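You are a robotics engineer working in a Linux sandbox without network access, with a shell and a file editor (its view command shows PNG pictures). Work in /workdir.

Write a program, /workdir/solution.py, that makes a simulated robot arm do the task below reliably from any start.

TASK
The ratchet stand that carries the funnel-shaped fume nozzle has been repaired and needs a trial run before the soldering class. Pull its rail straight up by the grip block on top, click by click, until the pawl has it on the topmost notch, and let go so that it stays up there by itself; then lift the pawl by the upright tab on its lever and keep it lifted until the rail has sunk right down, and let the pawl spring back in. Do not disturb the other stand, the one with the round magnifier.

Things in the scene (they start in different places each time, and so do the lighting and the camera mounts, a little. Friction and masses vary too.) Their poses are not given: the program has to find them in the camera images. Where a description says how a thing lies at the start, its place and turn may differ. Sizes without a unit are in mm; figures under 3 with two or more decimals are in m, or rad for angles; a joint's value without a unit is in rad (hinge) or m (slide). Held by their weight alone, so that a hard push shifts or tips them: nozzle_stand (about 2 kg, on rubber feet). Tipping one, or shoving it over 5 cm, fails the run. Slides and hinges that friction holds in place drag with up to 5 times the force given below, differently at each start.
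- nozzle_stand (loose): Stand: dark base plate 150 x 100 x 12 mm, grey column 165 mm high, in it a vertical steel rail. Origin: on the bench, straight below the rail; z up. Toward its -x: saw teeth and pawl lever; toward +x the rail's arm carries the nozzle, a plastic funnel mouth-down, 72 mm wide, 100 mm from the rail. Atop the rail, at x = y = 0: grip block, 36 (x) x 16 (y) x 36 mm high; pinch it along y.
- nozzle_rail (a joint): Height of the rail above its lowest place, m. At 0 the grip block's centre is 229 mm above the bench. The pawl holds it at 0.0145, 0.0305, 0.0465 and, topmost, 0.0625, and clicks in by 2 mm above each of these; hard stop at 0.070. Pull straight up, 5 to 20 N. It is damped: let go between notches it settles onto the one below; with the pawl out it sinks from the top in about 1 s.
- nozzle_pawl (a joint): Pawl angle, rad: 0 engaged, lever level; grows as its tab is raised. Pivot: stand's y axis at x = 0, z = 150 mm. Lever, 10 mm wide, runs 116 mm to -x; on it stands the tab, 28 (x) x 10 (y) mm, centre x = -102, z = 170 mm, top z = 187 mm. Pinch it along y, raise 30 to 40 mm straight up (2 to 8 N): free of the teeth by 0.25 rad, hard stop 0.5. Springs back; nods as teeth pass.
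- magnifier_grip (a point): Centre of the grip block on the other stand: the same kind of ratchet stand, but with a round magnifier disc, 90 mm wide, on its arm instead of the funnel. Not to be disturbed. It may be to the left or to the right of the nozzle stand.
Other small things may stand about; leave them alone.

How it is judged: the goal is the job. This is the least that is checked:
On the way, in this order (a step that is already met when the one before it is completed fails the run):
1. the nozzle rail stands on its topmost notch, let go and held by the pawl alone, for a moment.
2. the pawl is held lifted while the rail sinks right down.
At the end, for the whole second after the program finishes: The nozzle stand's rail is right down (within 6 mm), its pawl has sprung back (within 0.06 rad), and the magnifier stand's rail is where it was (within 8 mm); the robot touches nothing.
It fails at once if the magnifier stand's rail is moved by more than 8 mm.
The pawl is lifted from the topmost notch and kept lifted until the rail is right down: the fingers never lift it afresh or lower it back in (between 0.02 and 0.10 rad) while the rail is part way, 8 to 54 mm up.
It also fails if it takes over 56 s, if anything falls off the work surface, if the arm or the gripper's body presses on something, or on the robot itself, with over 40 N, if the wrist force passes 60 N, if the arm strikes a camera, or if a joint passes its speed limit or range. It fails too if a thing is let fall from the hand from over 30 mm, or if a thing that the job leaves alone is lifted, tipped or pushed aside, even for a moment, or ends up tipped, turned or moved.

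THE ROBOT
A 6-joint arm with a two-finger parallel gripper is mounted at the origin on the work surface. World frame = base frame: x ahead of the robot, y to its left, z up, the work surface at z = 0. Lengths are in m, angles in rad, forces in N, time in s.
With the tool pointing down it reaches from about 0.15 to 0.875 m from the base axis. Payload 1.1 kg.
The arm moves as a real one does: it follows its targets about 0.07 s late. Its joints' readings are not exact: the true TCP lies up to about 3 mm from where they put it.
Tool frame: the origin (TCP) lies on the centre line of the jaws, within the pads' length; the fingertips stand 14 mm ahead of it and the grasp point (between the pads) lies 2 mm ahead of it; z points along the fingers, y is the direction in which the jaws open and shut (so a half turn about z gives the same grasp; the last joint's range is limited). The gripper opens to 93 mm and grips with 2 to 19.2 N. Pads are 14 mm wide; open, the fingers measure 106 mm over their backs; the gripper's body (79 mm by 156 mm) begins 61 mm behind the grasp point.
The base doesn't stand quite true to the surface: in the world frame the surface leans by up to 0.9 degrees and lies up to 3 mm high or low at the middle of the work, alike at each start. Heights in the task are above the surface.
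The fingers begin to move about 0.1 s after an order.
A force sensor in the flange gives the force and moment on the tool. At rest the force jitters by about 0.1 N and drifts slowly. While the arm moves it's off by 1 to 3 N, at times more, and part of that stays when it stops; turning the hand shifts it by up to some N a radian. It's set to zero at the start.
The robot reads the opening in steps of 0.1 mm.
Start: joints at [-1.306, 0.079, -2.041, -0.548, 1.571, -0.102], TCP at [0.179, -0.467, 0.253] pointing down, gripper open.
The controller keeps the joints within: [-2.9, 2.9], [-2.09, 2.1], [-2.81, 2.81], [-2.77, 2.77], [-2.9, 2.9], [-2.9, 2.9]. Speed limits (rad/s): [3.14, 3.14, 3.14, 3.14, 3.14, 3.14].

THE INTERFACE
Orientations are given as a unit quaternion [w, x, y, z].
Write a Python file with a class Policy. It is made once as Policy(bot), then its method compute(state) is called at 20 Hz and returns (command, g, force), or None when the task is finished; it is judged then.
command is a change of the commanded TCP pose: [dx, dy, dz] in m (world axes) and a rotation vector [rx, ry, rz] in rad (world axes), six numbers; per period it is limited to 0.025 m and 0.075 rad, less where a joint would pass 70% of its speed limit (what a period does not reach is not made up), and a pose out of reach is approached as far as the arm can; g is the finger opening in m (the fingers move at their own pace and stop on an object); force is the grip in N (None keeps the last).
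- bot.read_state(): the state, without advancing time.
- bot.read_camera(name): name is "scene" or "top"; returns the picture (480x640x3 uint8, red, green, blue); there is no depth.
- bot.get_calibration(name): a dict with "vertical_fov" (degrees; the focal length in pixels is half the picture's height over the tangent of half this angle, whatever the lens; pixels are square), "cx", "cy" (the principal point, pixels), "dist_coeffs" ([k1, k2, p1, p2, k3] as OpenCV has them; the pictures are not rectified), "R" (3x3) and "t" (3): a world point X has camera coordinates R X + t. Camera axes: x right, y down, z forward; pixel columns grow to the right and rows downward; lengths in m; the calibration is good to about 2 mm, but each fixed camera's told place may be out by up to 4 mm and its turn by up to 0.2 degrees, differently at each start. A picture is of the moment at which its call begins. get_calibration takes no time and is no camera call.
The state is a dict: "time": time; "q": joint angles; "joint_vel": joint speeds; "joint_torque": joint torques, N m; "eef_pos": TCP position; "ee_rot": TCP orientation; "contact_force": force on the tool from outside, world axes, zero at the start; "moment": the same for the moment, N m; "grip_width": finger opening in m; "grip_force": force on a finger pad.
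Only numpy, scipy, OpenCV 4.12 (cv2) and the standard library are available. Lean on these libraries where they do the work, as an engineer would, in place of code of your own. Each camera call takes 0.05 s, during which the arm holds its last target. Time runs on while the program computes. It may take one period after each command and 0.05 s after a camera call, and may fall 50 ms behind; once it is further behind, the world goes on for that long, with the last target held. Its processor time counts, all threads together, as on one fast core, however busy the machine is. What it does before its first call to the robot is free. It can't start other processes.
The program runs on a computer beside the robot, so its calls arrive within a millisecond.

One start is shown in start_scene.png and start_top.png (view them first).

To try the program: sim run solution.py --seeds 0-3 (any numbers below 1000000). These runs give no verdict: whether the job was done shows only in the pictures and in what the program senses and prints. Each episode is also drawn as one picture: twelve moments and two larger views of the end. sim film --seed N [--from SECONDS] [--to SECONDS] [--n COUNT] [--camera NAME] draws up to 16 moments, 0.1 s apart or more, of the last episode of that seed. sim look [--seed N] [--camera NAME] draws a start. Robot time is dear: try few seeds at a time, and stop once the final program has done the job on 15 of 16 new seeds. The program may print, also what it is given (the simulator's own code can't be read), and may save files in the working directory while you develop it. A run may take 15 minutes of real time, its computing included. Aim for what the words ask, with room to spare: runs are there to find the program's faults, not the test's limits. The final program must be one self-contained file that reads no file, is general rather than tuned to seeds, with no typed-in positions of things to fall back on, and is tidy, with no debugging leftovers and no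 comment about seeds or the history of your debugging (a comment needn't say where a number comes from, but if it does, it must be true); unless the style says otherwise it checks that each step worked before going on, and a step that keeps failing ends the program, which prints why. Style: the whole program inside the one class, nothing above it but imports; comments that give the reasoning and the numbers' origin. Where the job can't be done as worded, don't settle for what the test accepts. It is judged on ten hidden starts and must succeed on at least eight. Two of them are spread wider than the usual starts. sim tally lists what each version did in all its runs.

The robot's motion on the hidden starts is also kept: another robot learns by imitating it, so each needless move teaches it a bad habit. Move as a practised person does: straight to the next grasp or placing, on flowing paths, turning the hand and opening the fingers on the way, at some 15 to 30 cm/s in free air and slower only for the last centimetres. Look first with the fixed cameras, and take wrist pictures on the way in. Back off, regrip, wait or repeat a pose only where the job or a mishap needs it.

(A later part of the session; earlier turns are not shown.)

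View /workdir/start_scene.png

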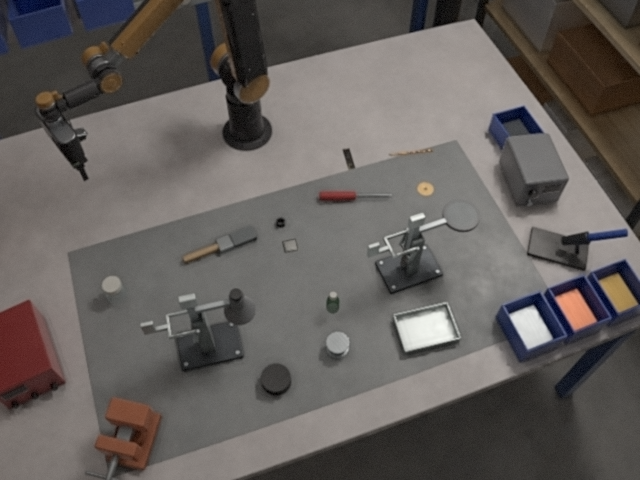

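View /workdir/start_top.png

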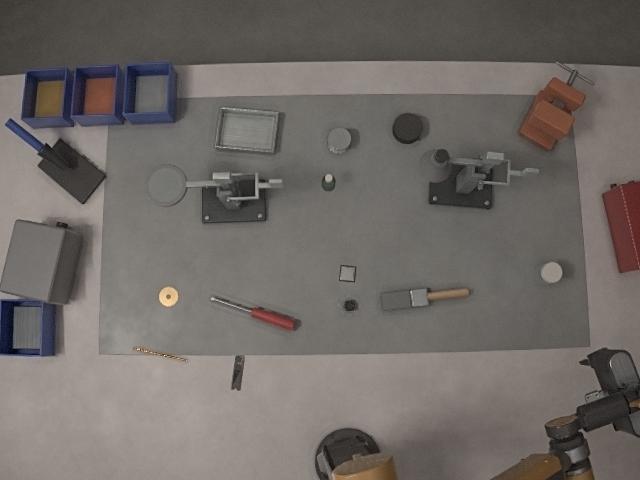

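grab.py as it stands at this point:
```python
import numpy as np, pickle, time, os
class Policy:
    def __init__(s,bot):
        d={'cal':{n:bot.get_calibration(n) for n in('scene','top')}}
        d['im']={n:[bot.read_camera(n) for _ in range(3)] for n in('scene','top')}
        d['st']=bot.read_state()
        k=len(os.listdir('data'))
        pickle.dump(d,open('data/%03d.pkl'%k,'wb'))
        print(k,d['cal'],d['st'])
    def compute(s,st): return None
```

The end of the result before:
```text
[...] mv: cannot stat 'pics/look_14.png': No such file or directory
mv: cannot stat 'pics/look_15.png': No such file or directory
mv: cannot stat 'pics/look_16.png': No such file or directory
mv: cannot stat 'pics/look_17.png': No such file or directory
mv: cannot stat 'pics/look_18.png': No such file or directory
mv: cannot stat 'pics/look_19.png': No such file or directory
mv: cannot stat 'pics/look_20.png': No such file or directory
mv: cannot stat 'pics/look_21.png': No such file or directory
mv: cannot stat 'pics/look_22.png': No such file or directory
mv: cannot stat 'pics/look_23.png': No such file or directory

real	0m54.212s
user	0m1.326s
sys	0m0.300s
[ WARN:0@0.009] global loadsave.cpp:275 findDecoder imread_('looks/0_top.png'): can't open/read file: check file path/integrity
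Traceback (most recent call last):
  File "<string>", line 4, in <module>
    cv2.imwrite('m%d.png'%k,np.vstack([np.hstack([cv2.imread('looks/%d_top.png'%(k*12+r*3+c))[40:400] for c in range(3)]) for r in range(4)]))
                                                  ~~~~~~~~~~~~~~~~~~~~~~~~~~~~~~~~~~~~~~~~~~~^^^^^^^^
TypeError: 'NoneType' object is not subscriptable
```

```bash
cd /workdir; ls looks pics; sim look --seed 5 --camera top; sim look --seed 5 --camera scene; ls pics; sim tally
```

```text
looks:
10_top.png
11_top.png
12_top.png
13_top.png
14_top.png
15_top.png
16_top.png
17_top.png
18_top.png
19_top.png
1_top.png
20_top.png
21_top.png
22_top.png
23_top.png
2_top.png
3_top.png
4_top.png
5_top.png
6_top.png
7_top.png
8_top.png
9_top.png

pics:
look_24.png
look_25.png
look_26.png
look_27.png
look_28.png
look_29.png
look_30.png
look_31.png
look_32.png
look_33.png
look_34.png
look_35.png
look_36.png
look_37.png
look_38.png
look_39.png
look_40.png
look_41.png
look_42.png
look_43.png
look_44.png
look_45.png
look_46.png
look_47.png
look_48.png
look_49.png
look_50.png
picture: /workdir/pics/look_51.png
picture: /workdir/pics/look_52.png
look_24.png
look_25.png
look_26.png
look_27.png
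look_28.png
look_29.png
look_30.png
look_31.png
look_32.png
look_33.png
look_34.png
look_35.png
look_36.png
look_37.png
look_38.png
look_39.png
look_40.png
look_41.png
look_42.png
look_43.png
look_44.png
look_45.png
look_46.png
look_47.png
look_48.png
look_49.png
look_50.png
look_51.png
look_52.png
version 1, grab.py: 4 runs, on seeds 0-3; peak wrist force 0 N, highest fall 0 mm, largest shift of a thing to be left alone 0 mm
The program as it stands hasn't run.
```

```bash
cd /workdir; for k in $(seq 1 23); do mv looks/${k}_top.png pics/look_$k.png; done
for s in $(seq 0 23); do cp pics/look_$((3+2*s)).png looks/${s}_top.png; cp pics/look_$((4+2*s)).png looks/${s}_scene.png; done
python3 -c "
import cv2,numpy as np
for k in (0,1):
  cv2.imwrite('m%d.png'%k,np.vstack([np.hstack([cv2.imread('looks/%d_top.png'%(k*12+r*3+c))[40:400] for c in range(3)]) for r in range(4)]))"
```

View /workdir/m0.png

View /workdir/m1.png

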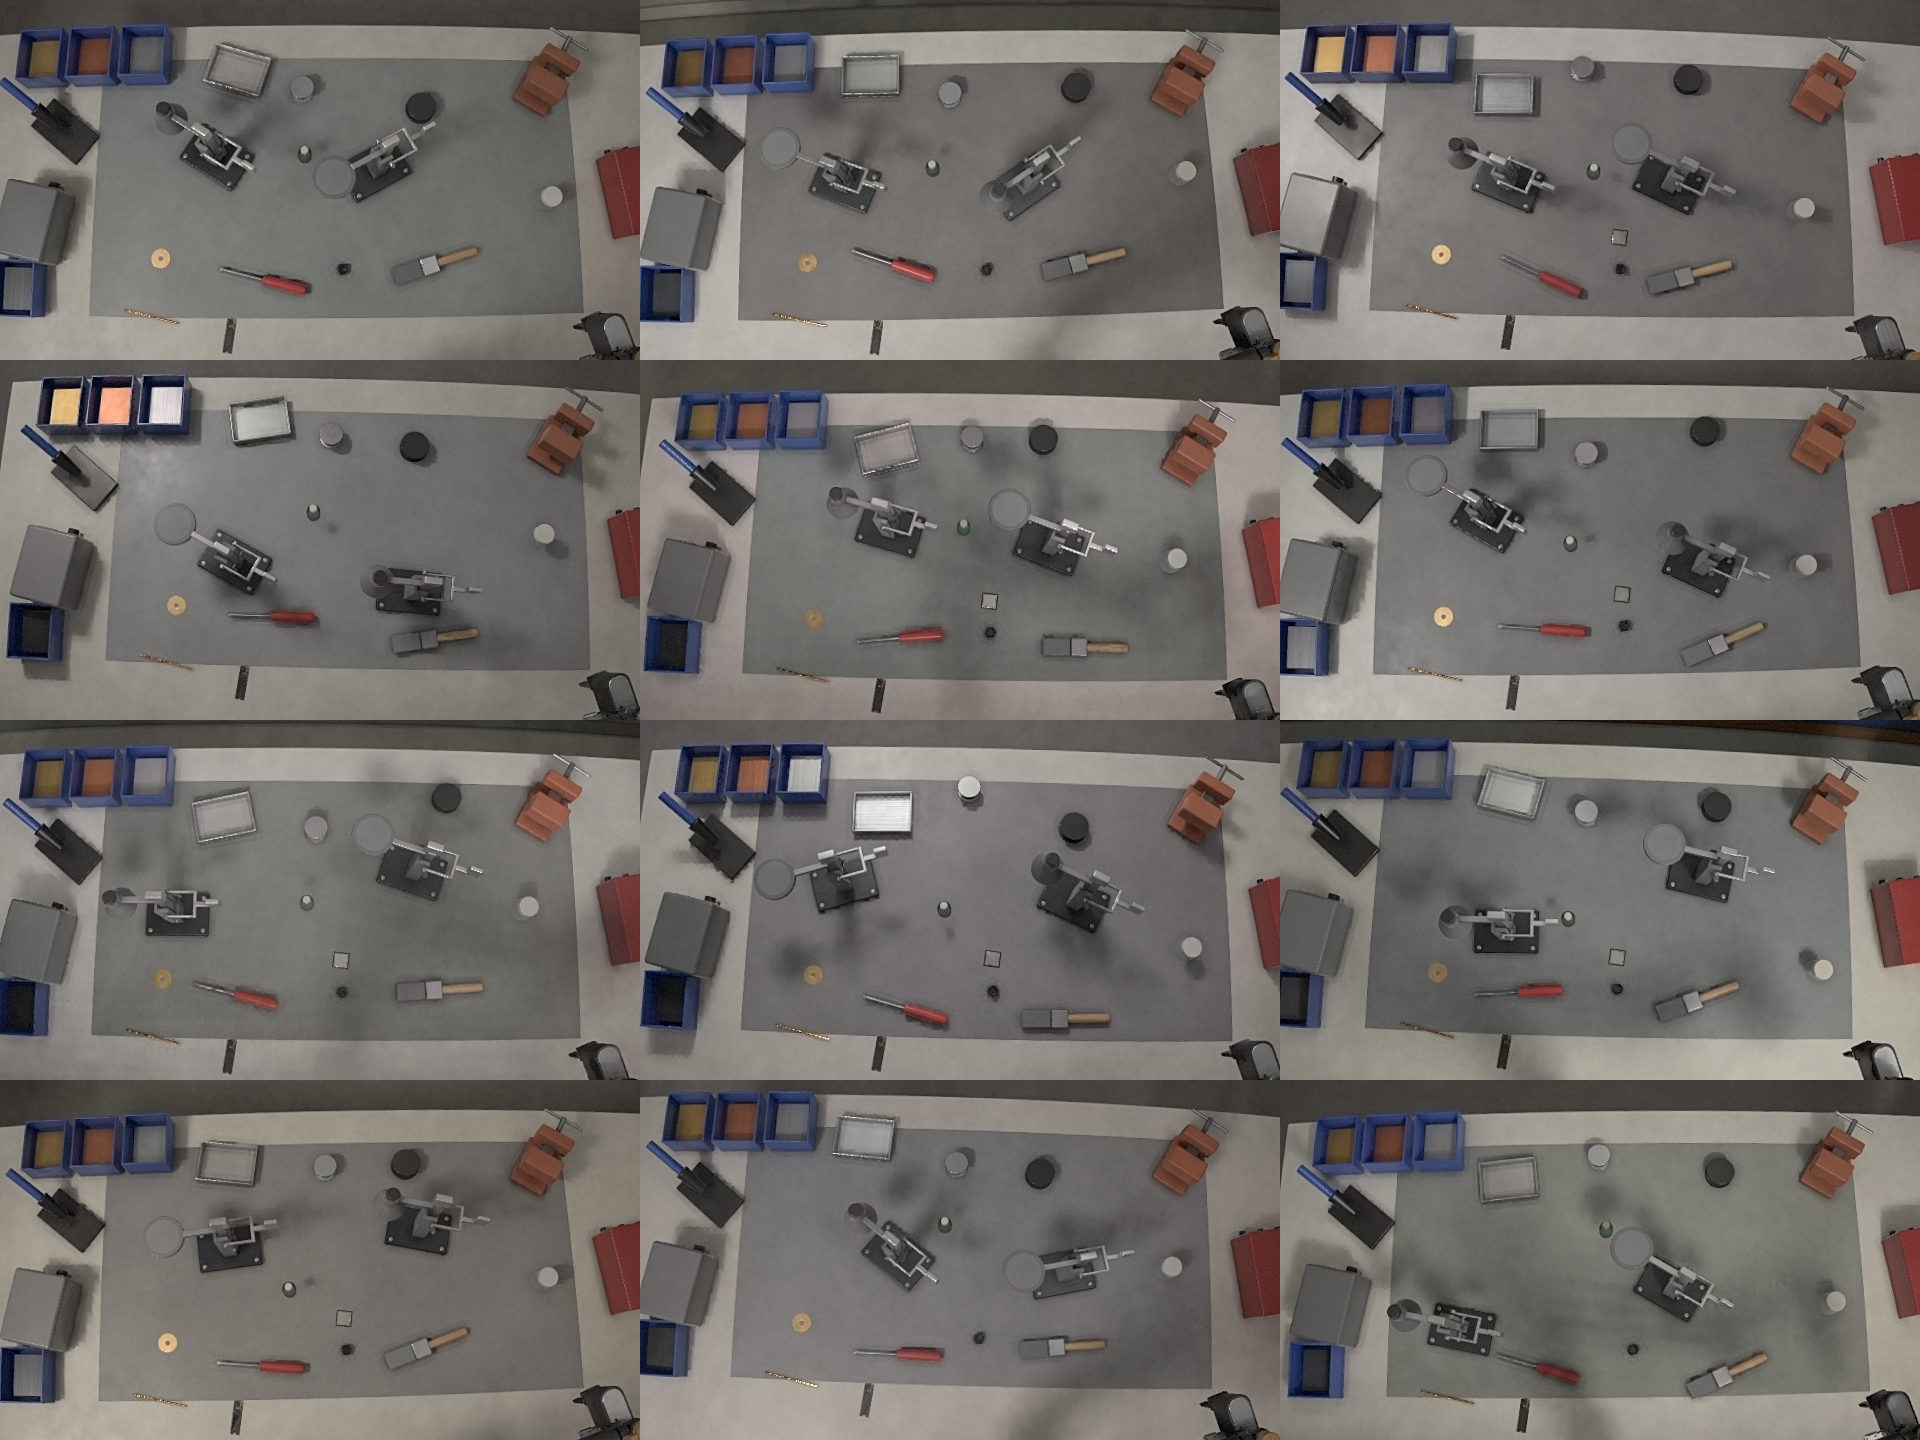

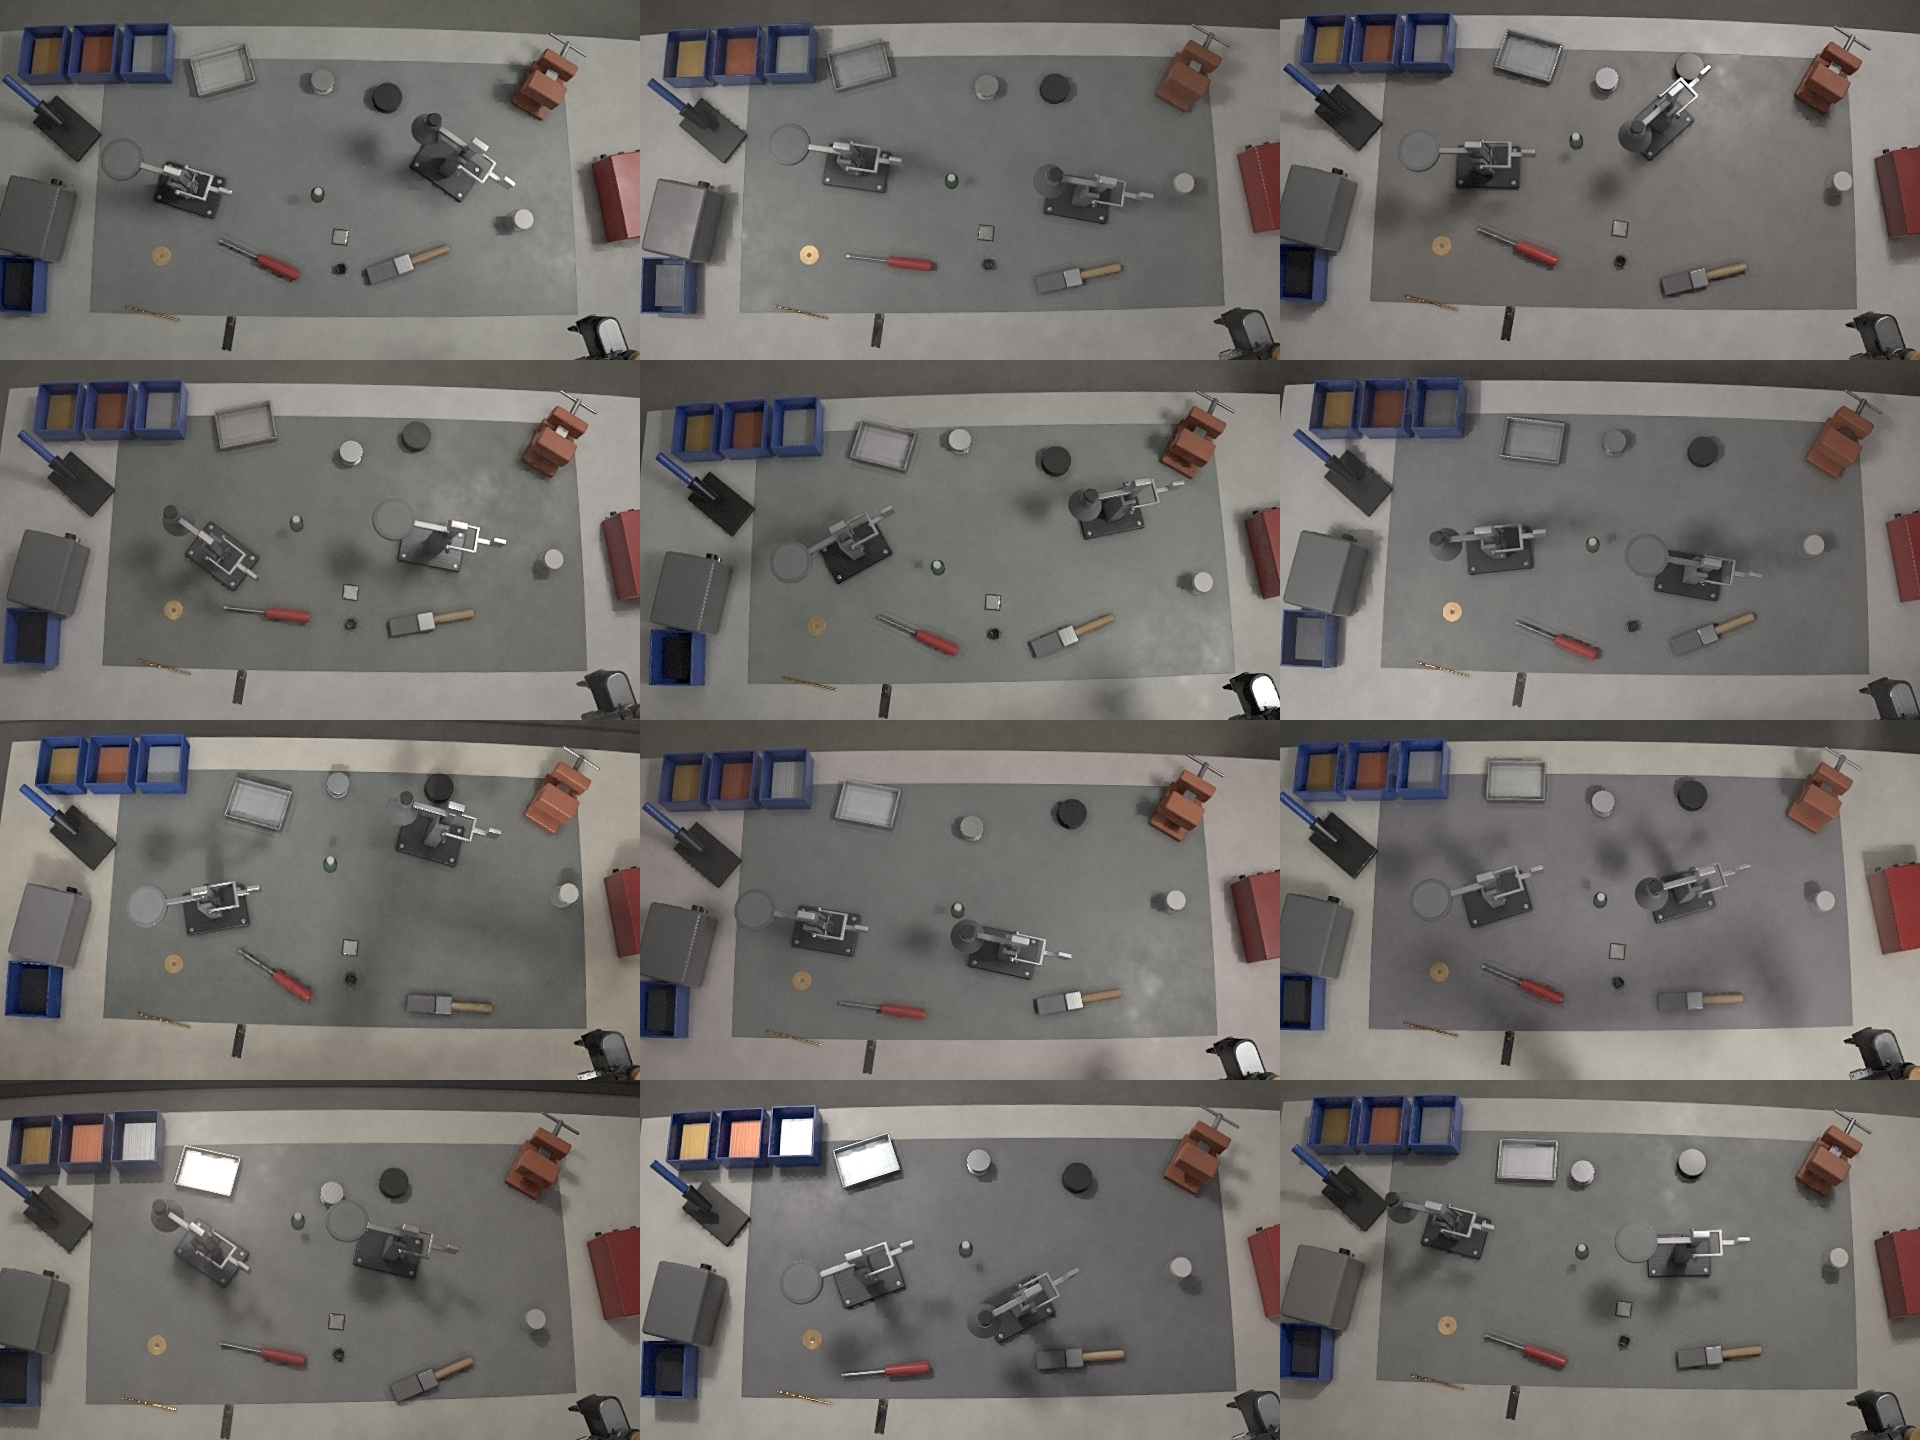

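```bash
cd /workdir; sed -i "s/k=len(os.listdir('data'))/k=int(abs(d['cal']['top']['t'][0])*1e8)/; s/%03d/%d/; s/print(k,d.*//; s/range(3)/range(2)/" grab.py; sim run grab.py --seeds 4-15 | grep -c ran
cat > idx.py <<'E'
import pickle,glob,cv2,numpy as np,os
os.makedirs('D',exist_ok=True)
L={s:cv2.imread('looks/%d_top.png'%s)[...,::-1].astype(float) for s in range(24)}
for f in glob.glob('data/*.pkl'):
    d=pickle.load(open(f,'rb')); e={s:np.abs(L[s]-d['im']['top'][0]).mean() for s in L}
    s=min(e,key=e.get); print(f,s,round(e[s],2), np.std(d['im']['top'][0].astype(float)-d['im']['top'][1]).round(2),[(-c['R'].T@c['t']).round(3) for c in d['cal'].values()]); pickle.dump(d,open('D/%d.pkl'%s,'wb'))
E
python3 idx.py
python3 -c "
import cv2,numpy as np
cv2.imwrite('m0.png',np.vstack([np.hstack([cv2.imread('looks/%d_scene.png'%(r*3+c))[60:420] for c in range(3)]) for r in range(4)]))"
```

View /workdir/m0.png

```text
12
data/6594022.pkl 7 1.75 2.33 [array([ 1.267, -0.27 ,  1.396]), array([0.279, 0.051, 1.368])]
data/002.pkl 0 1.79 2.35 [array([ 1.272, -0.251,  1.433]), array([0.297, 0.049, 1.362])]
data/6801546.pkl 4 1.79 2.35 [array([ 1.289, -0.237,  1.42 ]), array([0.282, 0.046, 1.389])]
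data/6329266.pkl 5 1.74 2.31 [array([ 1.278, -0.264,  1.42 ]), array([0.291, 0.072, 1.376])]
data/7419505.pkl 9 1.77 2.35 [array([ 1.281, -0.245,  1.407]), array([0.29 , 0.058, 1.388])]
data/7258855.pkl 15 1.7 2.21 [array([ 1.275, -0.276,  1.407]), array([0.287, 0.064, 1.388])]
data/4553795.pkl 14 1.77 2.36 [array([ 1.292, -0.263,  1.414]), array([0.312, 0.058, 1.381])]
data/003.pkl 3 1.8 2.38 [array([ 1.291, -0.262,  1.422]), array([0.305, 0.06 , 1.389])]
data/7148271.pkl 13 1.76 2.3 [array([ 1.297, -0.251,  1.424]), array([0.315, 0.056, 1.389])]
data/001.pkl 2 1.7 2.24 [array([ 1.292, -0.246,  1.421]), array([0.291, 0.077, 1.388])]
data/5244818.pkl 12 1.76 2.34 [array([ 1.279, -0.247,  1.431]), array([0.301, 0.066, 1.378])]
data/3345158.pkl 8 1.94 2.74 [array([ 1.304, -0.253,  1.395]), array([0.313, 0.069, 1.379])]
data/4647757.pkl 6 1.81 2.39 [array([ 1.273, -0.258,  1.426]), array([0.319, 0.045, 1.377])]
data/000.pkl 1 1.75 2.32 [array([ 1.274, -0.273,  1.397]), array([0.282, 0.059, 1.385])]
data/8131638.pkl 11 1.79 2.36 [array([ 1.267, -0.235,  1.42 ]), array([0.289, 0.052, 1.394])]
data/3746051.pkl 10 1.76 2.33 [array([ 1.275, -0.248,  1.418]), array([0.317, 0.051, 1.394])]
```

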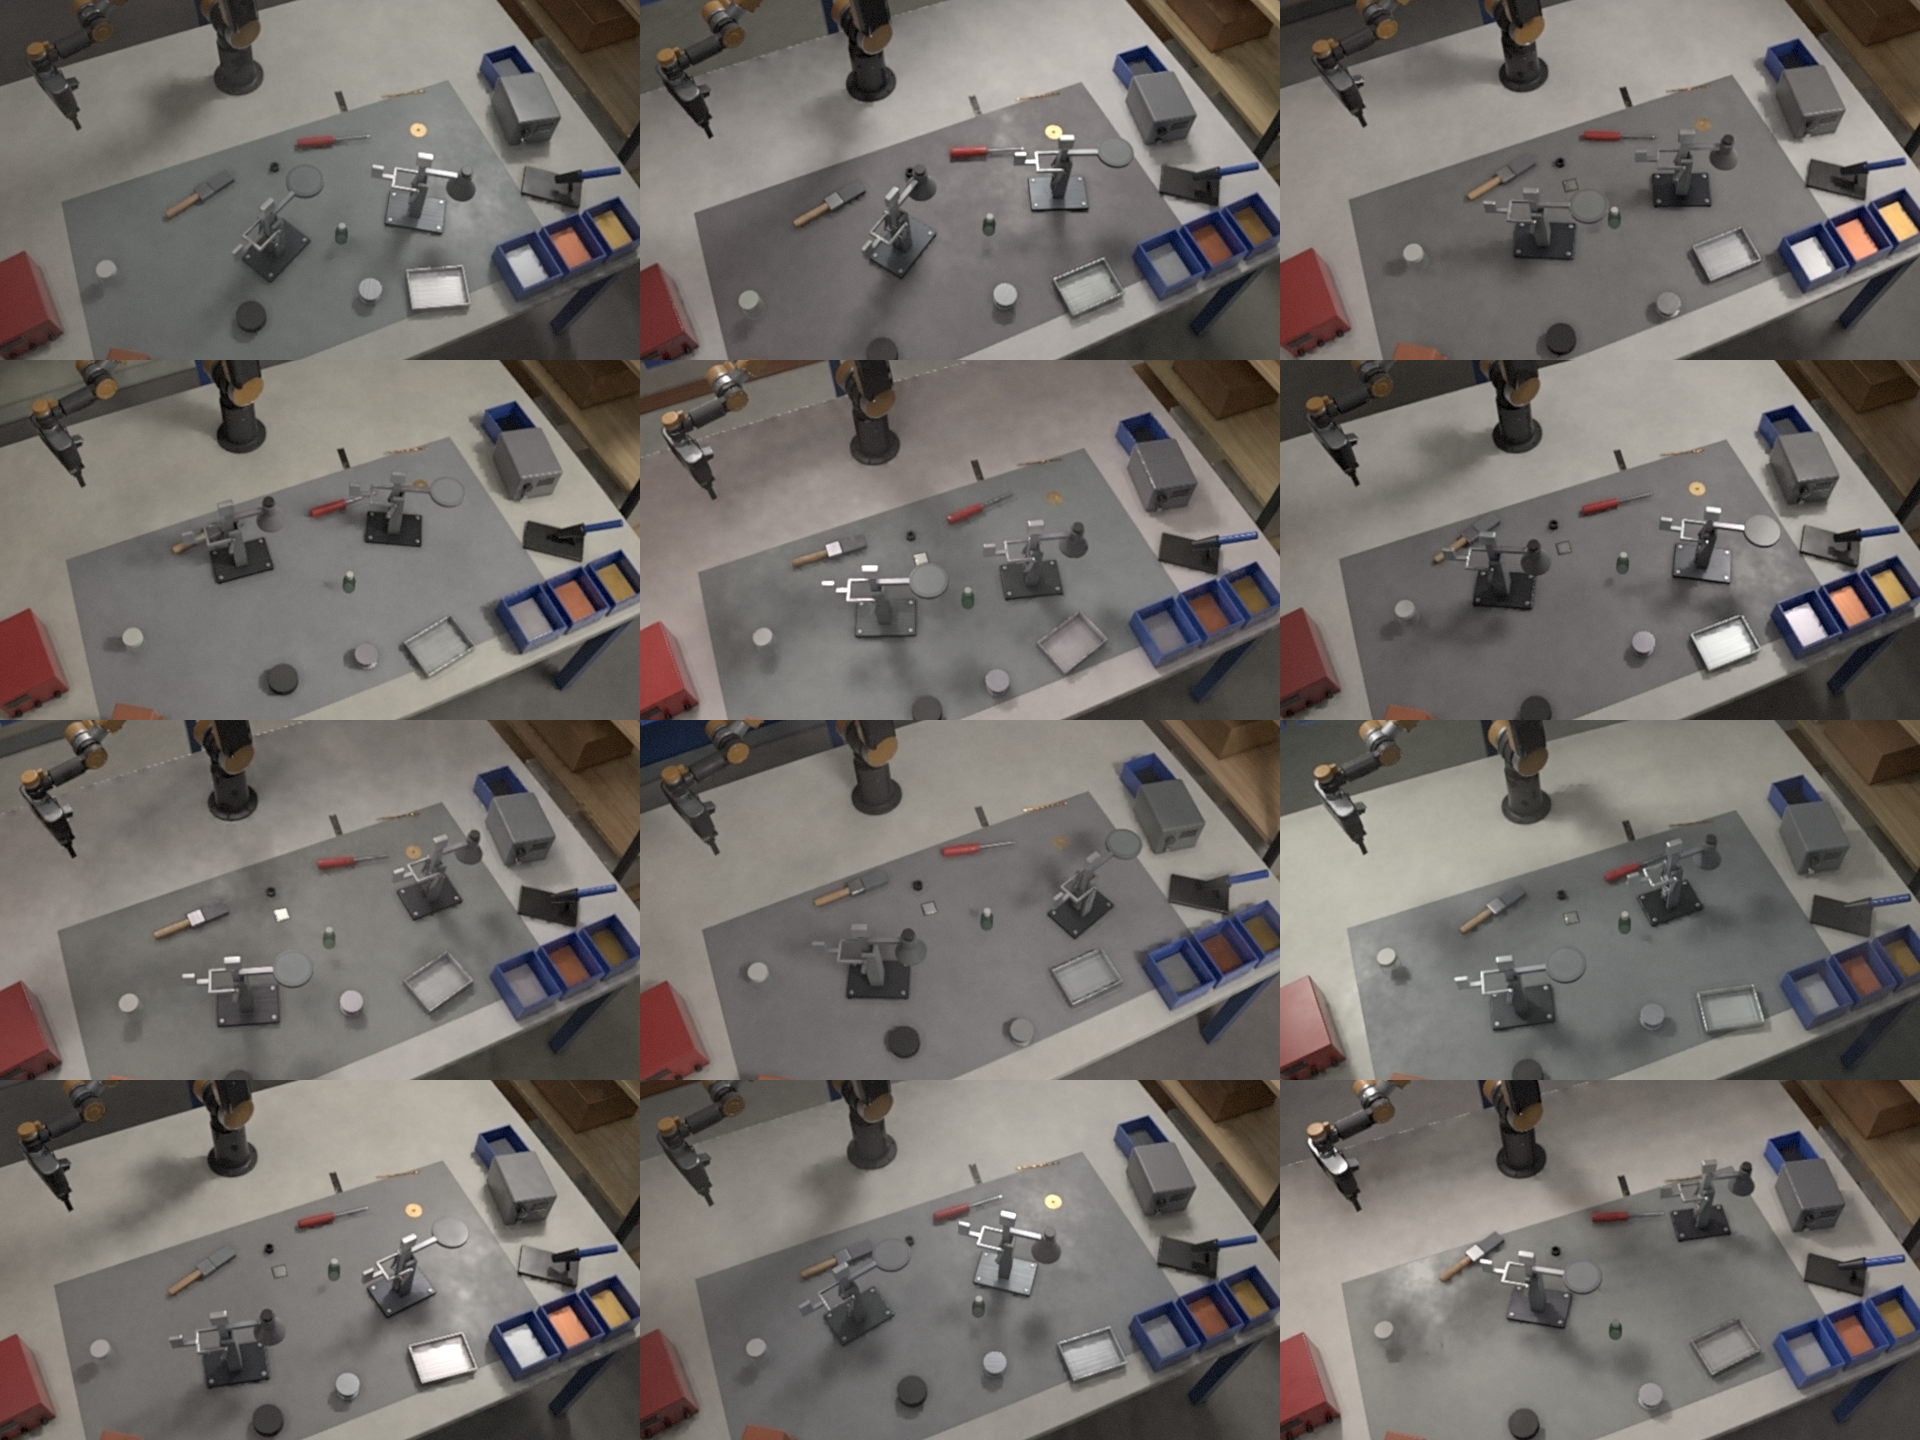

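```bash
cd /workdir; cat > lib.py <<'E'
import pickle,cv2,numpy as np
def load(s):
    d=pickle.load(open('D/%d.pkl'%s,'rb'))
    d['avg']={n:np.mean(v,0) for n,v in d['im'].items()}
    return d
def K(c):
    f=240/np.tan(np.radians(c['vertical_fov'])/2); return np.array([[f,0,c['cx']],[0,f,c['cy']],[0,0,1]])
def proj(c,X):
    p=X@c['R'].T+c['t']; u=p[...,:2]/p[...,2:]; u=u*(1+c['dist_coeffs'][0]*(u**2).sum(-1,keepdims=True)); k=K(c); return u*k[0,0]+k[:2,2]
def rect(d,n,z,x0,y0,yaw,w=.36,h=.24,res=.0005):
    a,b=np.meshgrid(np.arange(-w/2,w/2,res),-np.arange(-h/2,h/2,res))
    X=np.stack([x0+a*np.cos(yaw)-b*np.sin(yaw),y0+a*np.sin(yaw)+b*np.cos(yaw),z+0*a],-1)
    u=proj(d['cal'][n],X).astype('f4'); return cv2.remap(d['avg'][n].astype('f4'),u[...,0],u[...,1],cv2.INTER_CUBIC)
E
python3 -c "
from lib import *
def f(s,n,x,y):
    i=load(s)['avg'][n][y-55:y+55,x-70:x+70]; i=cv2.resize(i,None,fx=7,fy=7,interpolation=cv2.INTER_CUBIC); return np.clip(255*(i.clip(0)/220)**.75,0,255)[...,::-1]
cv2.imwrite('z.png',np.vstack([np.hstack([f(0,'scene',420,248),f(0,'top',205,185)]),np.hstack([f(4,'scene',245,295),f(4,'top',415,215)])]))
cv2.imwrite('z2.png',np.vstack([np.hstack([f(1,'scene',260,280),f(1,'top',390,220)]),np.hstack([f(9,'scene',232,320),f(12,'top',462,195)])]))"
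```

View /workdir/z.png

View /workdir/z2.png

```text
[ WARN:0@0.142] global loadsave.cpp:1063 imwrite_ Unsupported depth image for selected encoder is fallbacked to CV_8U.
```

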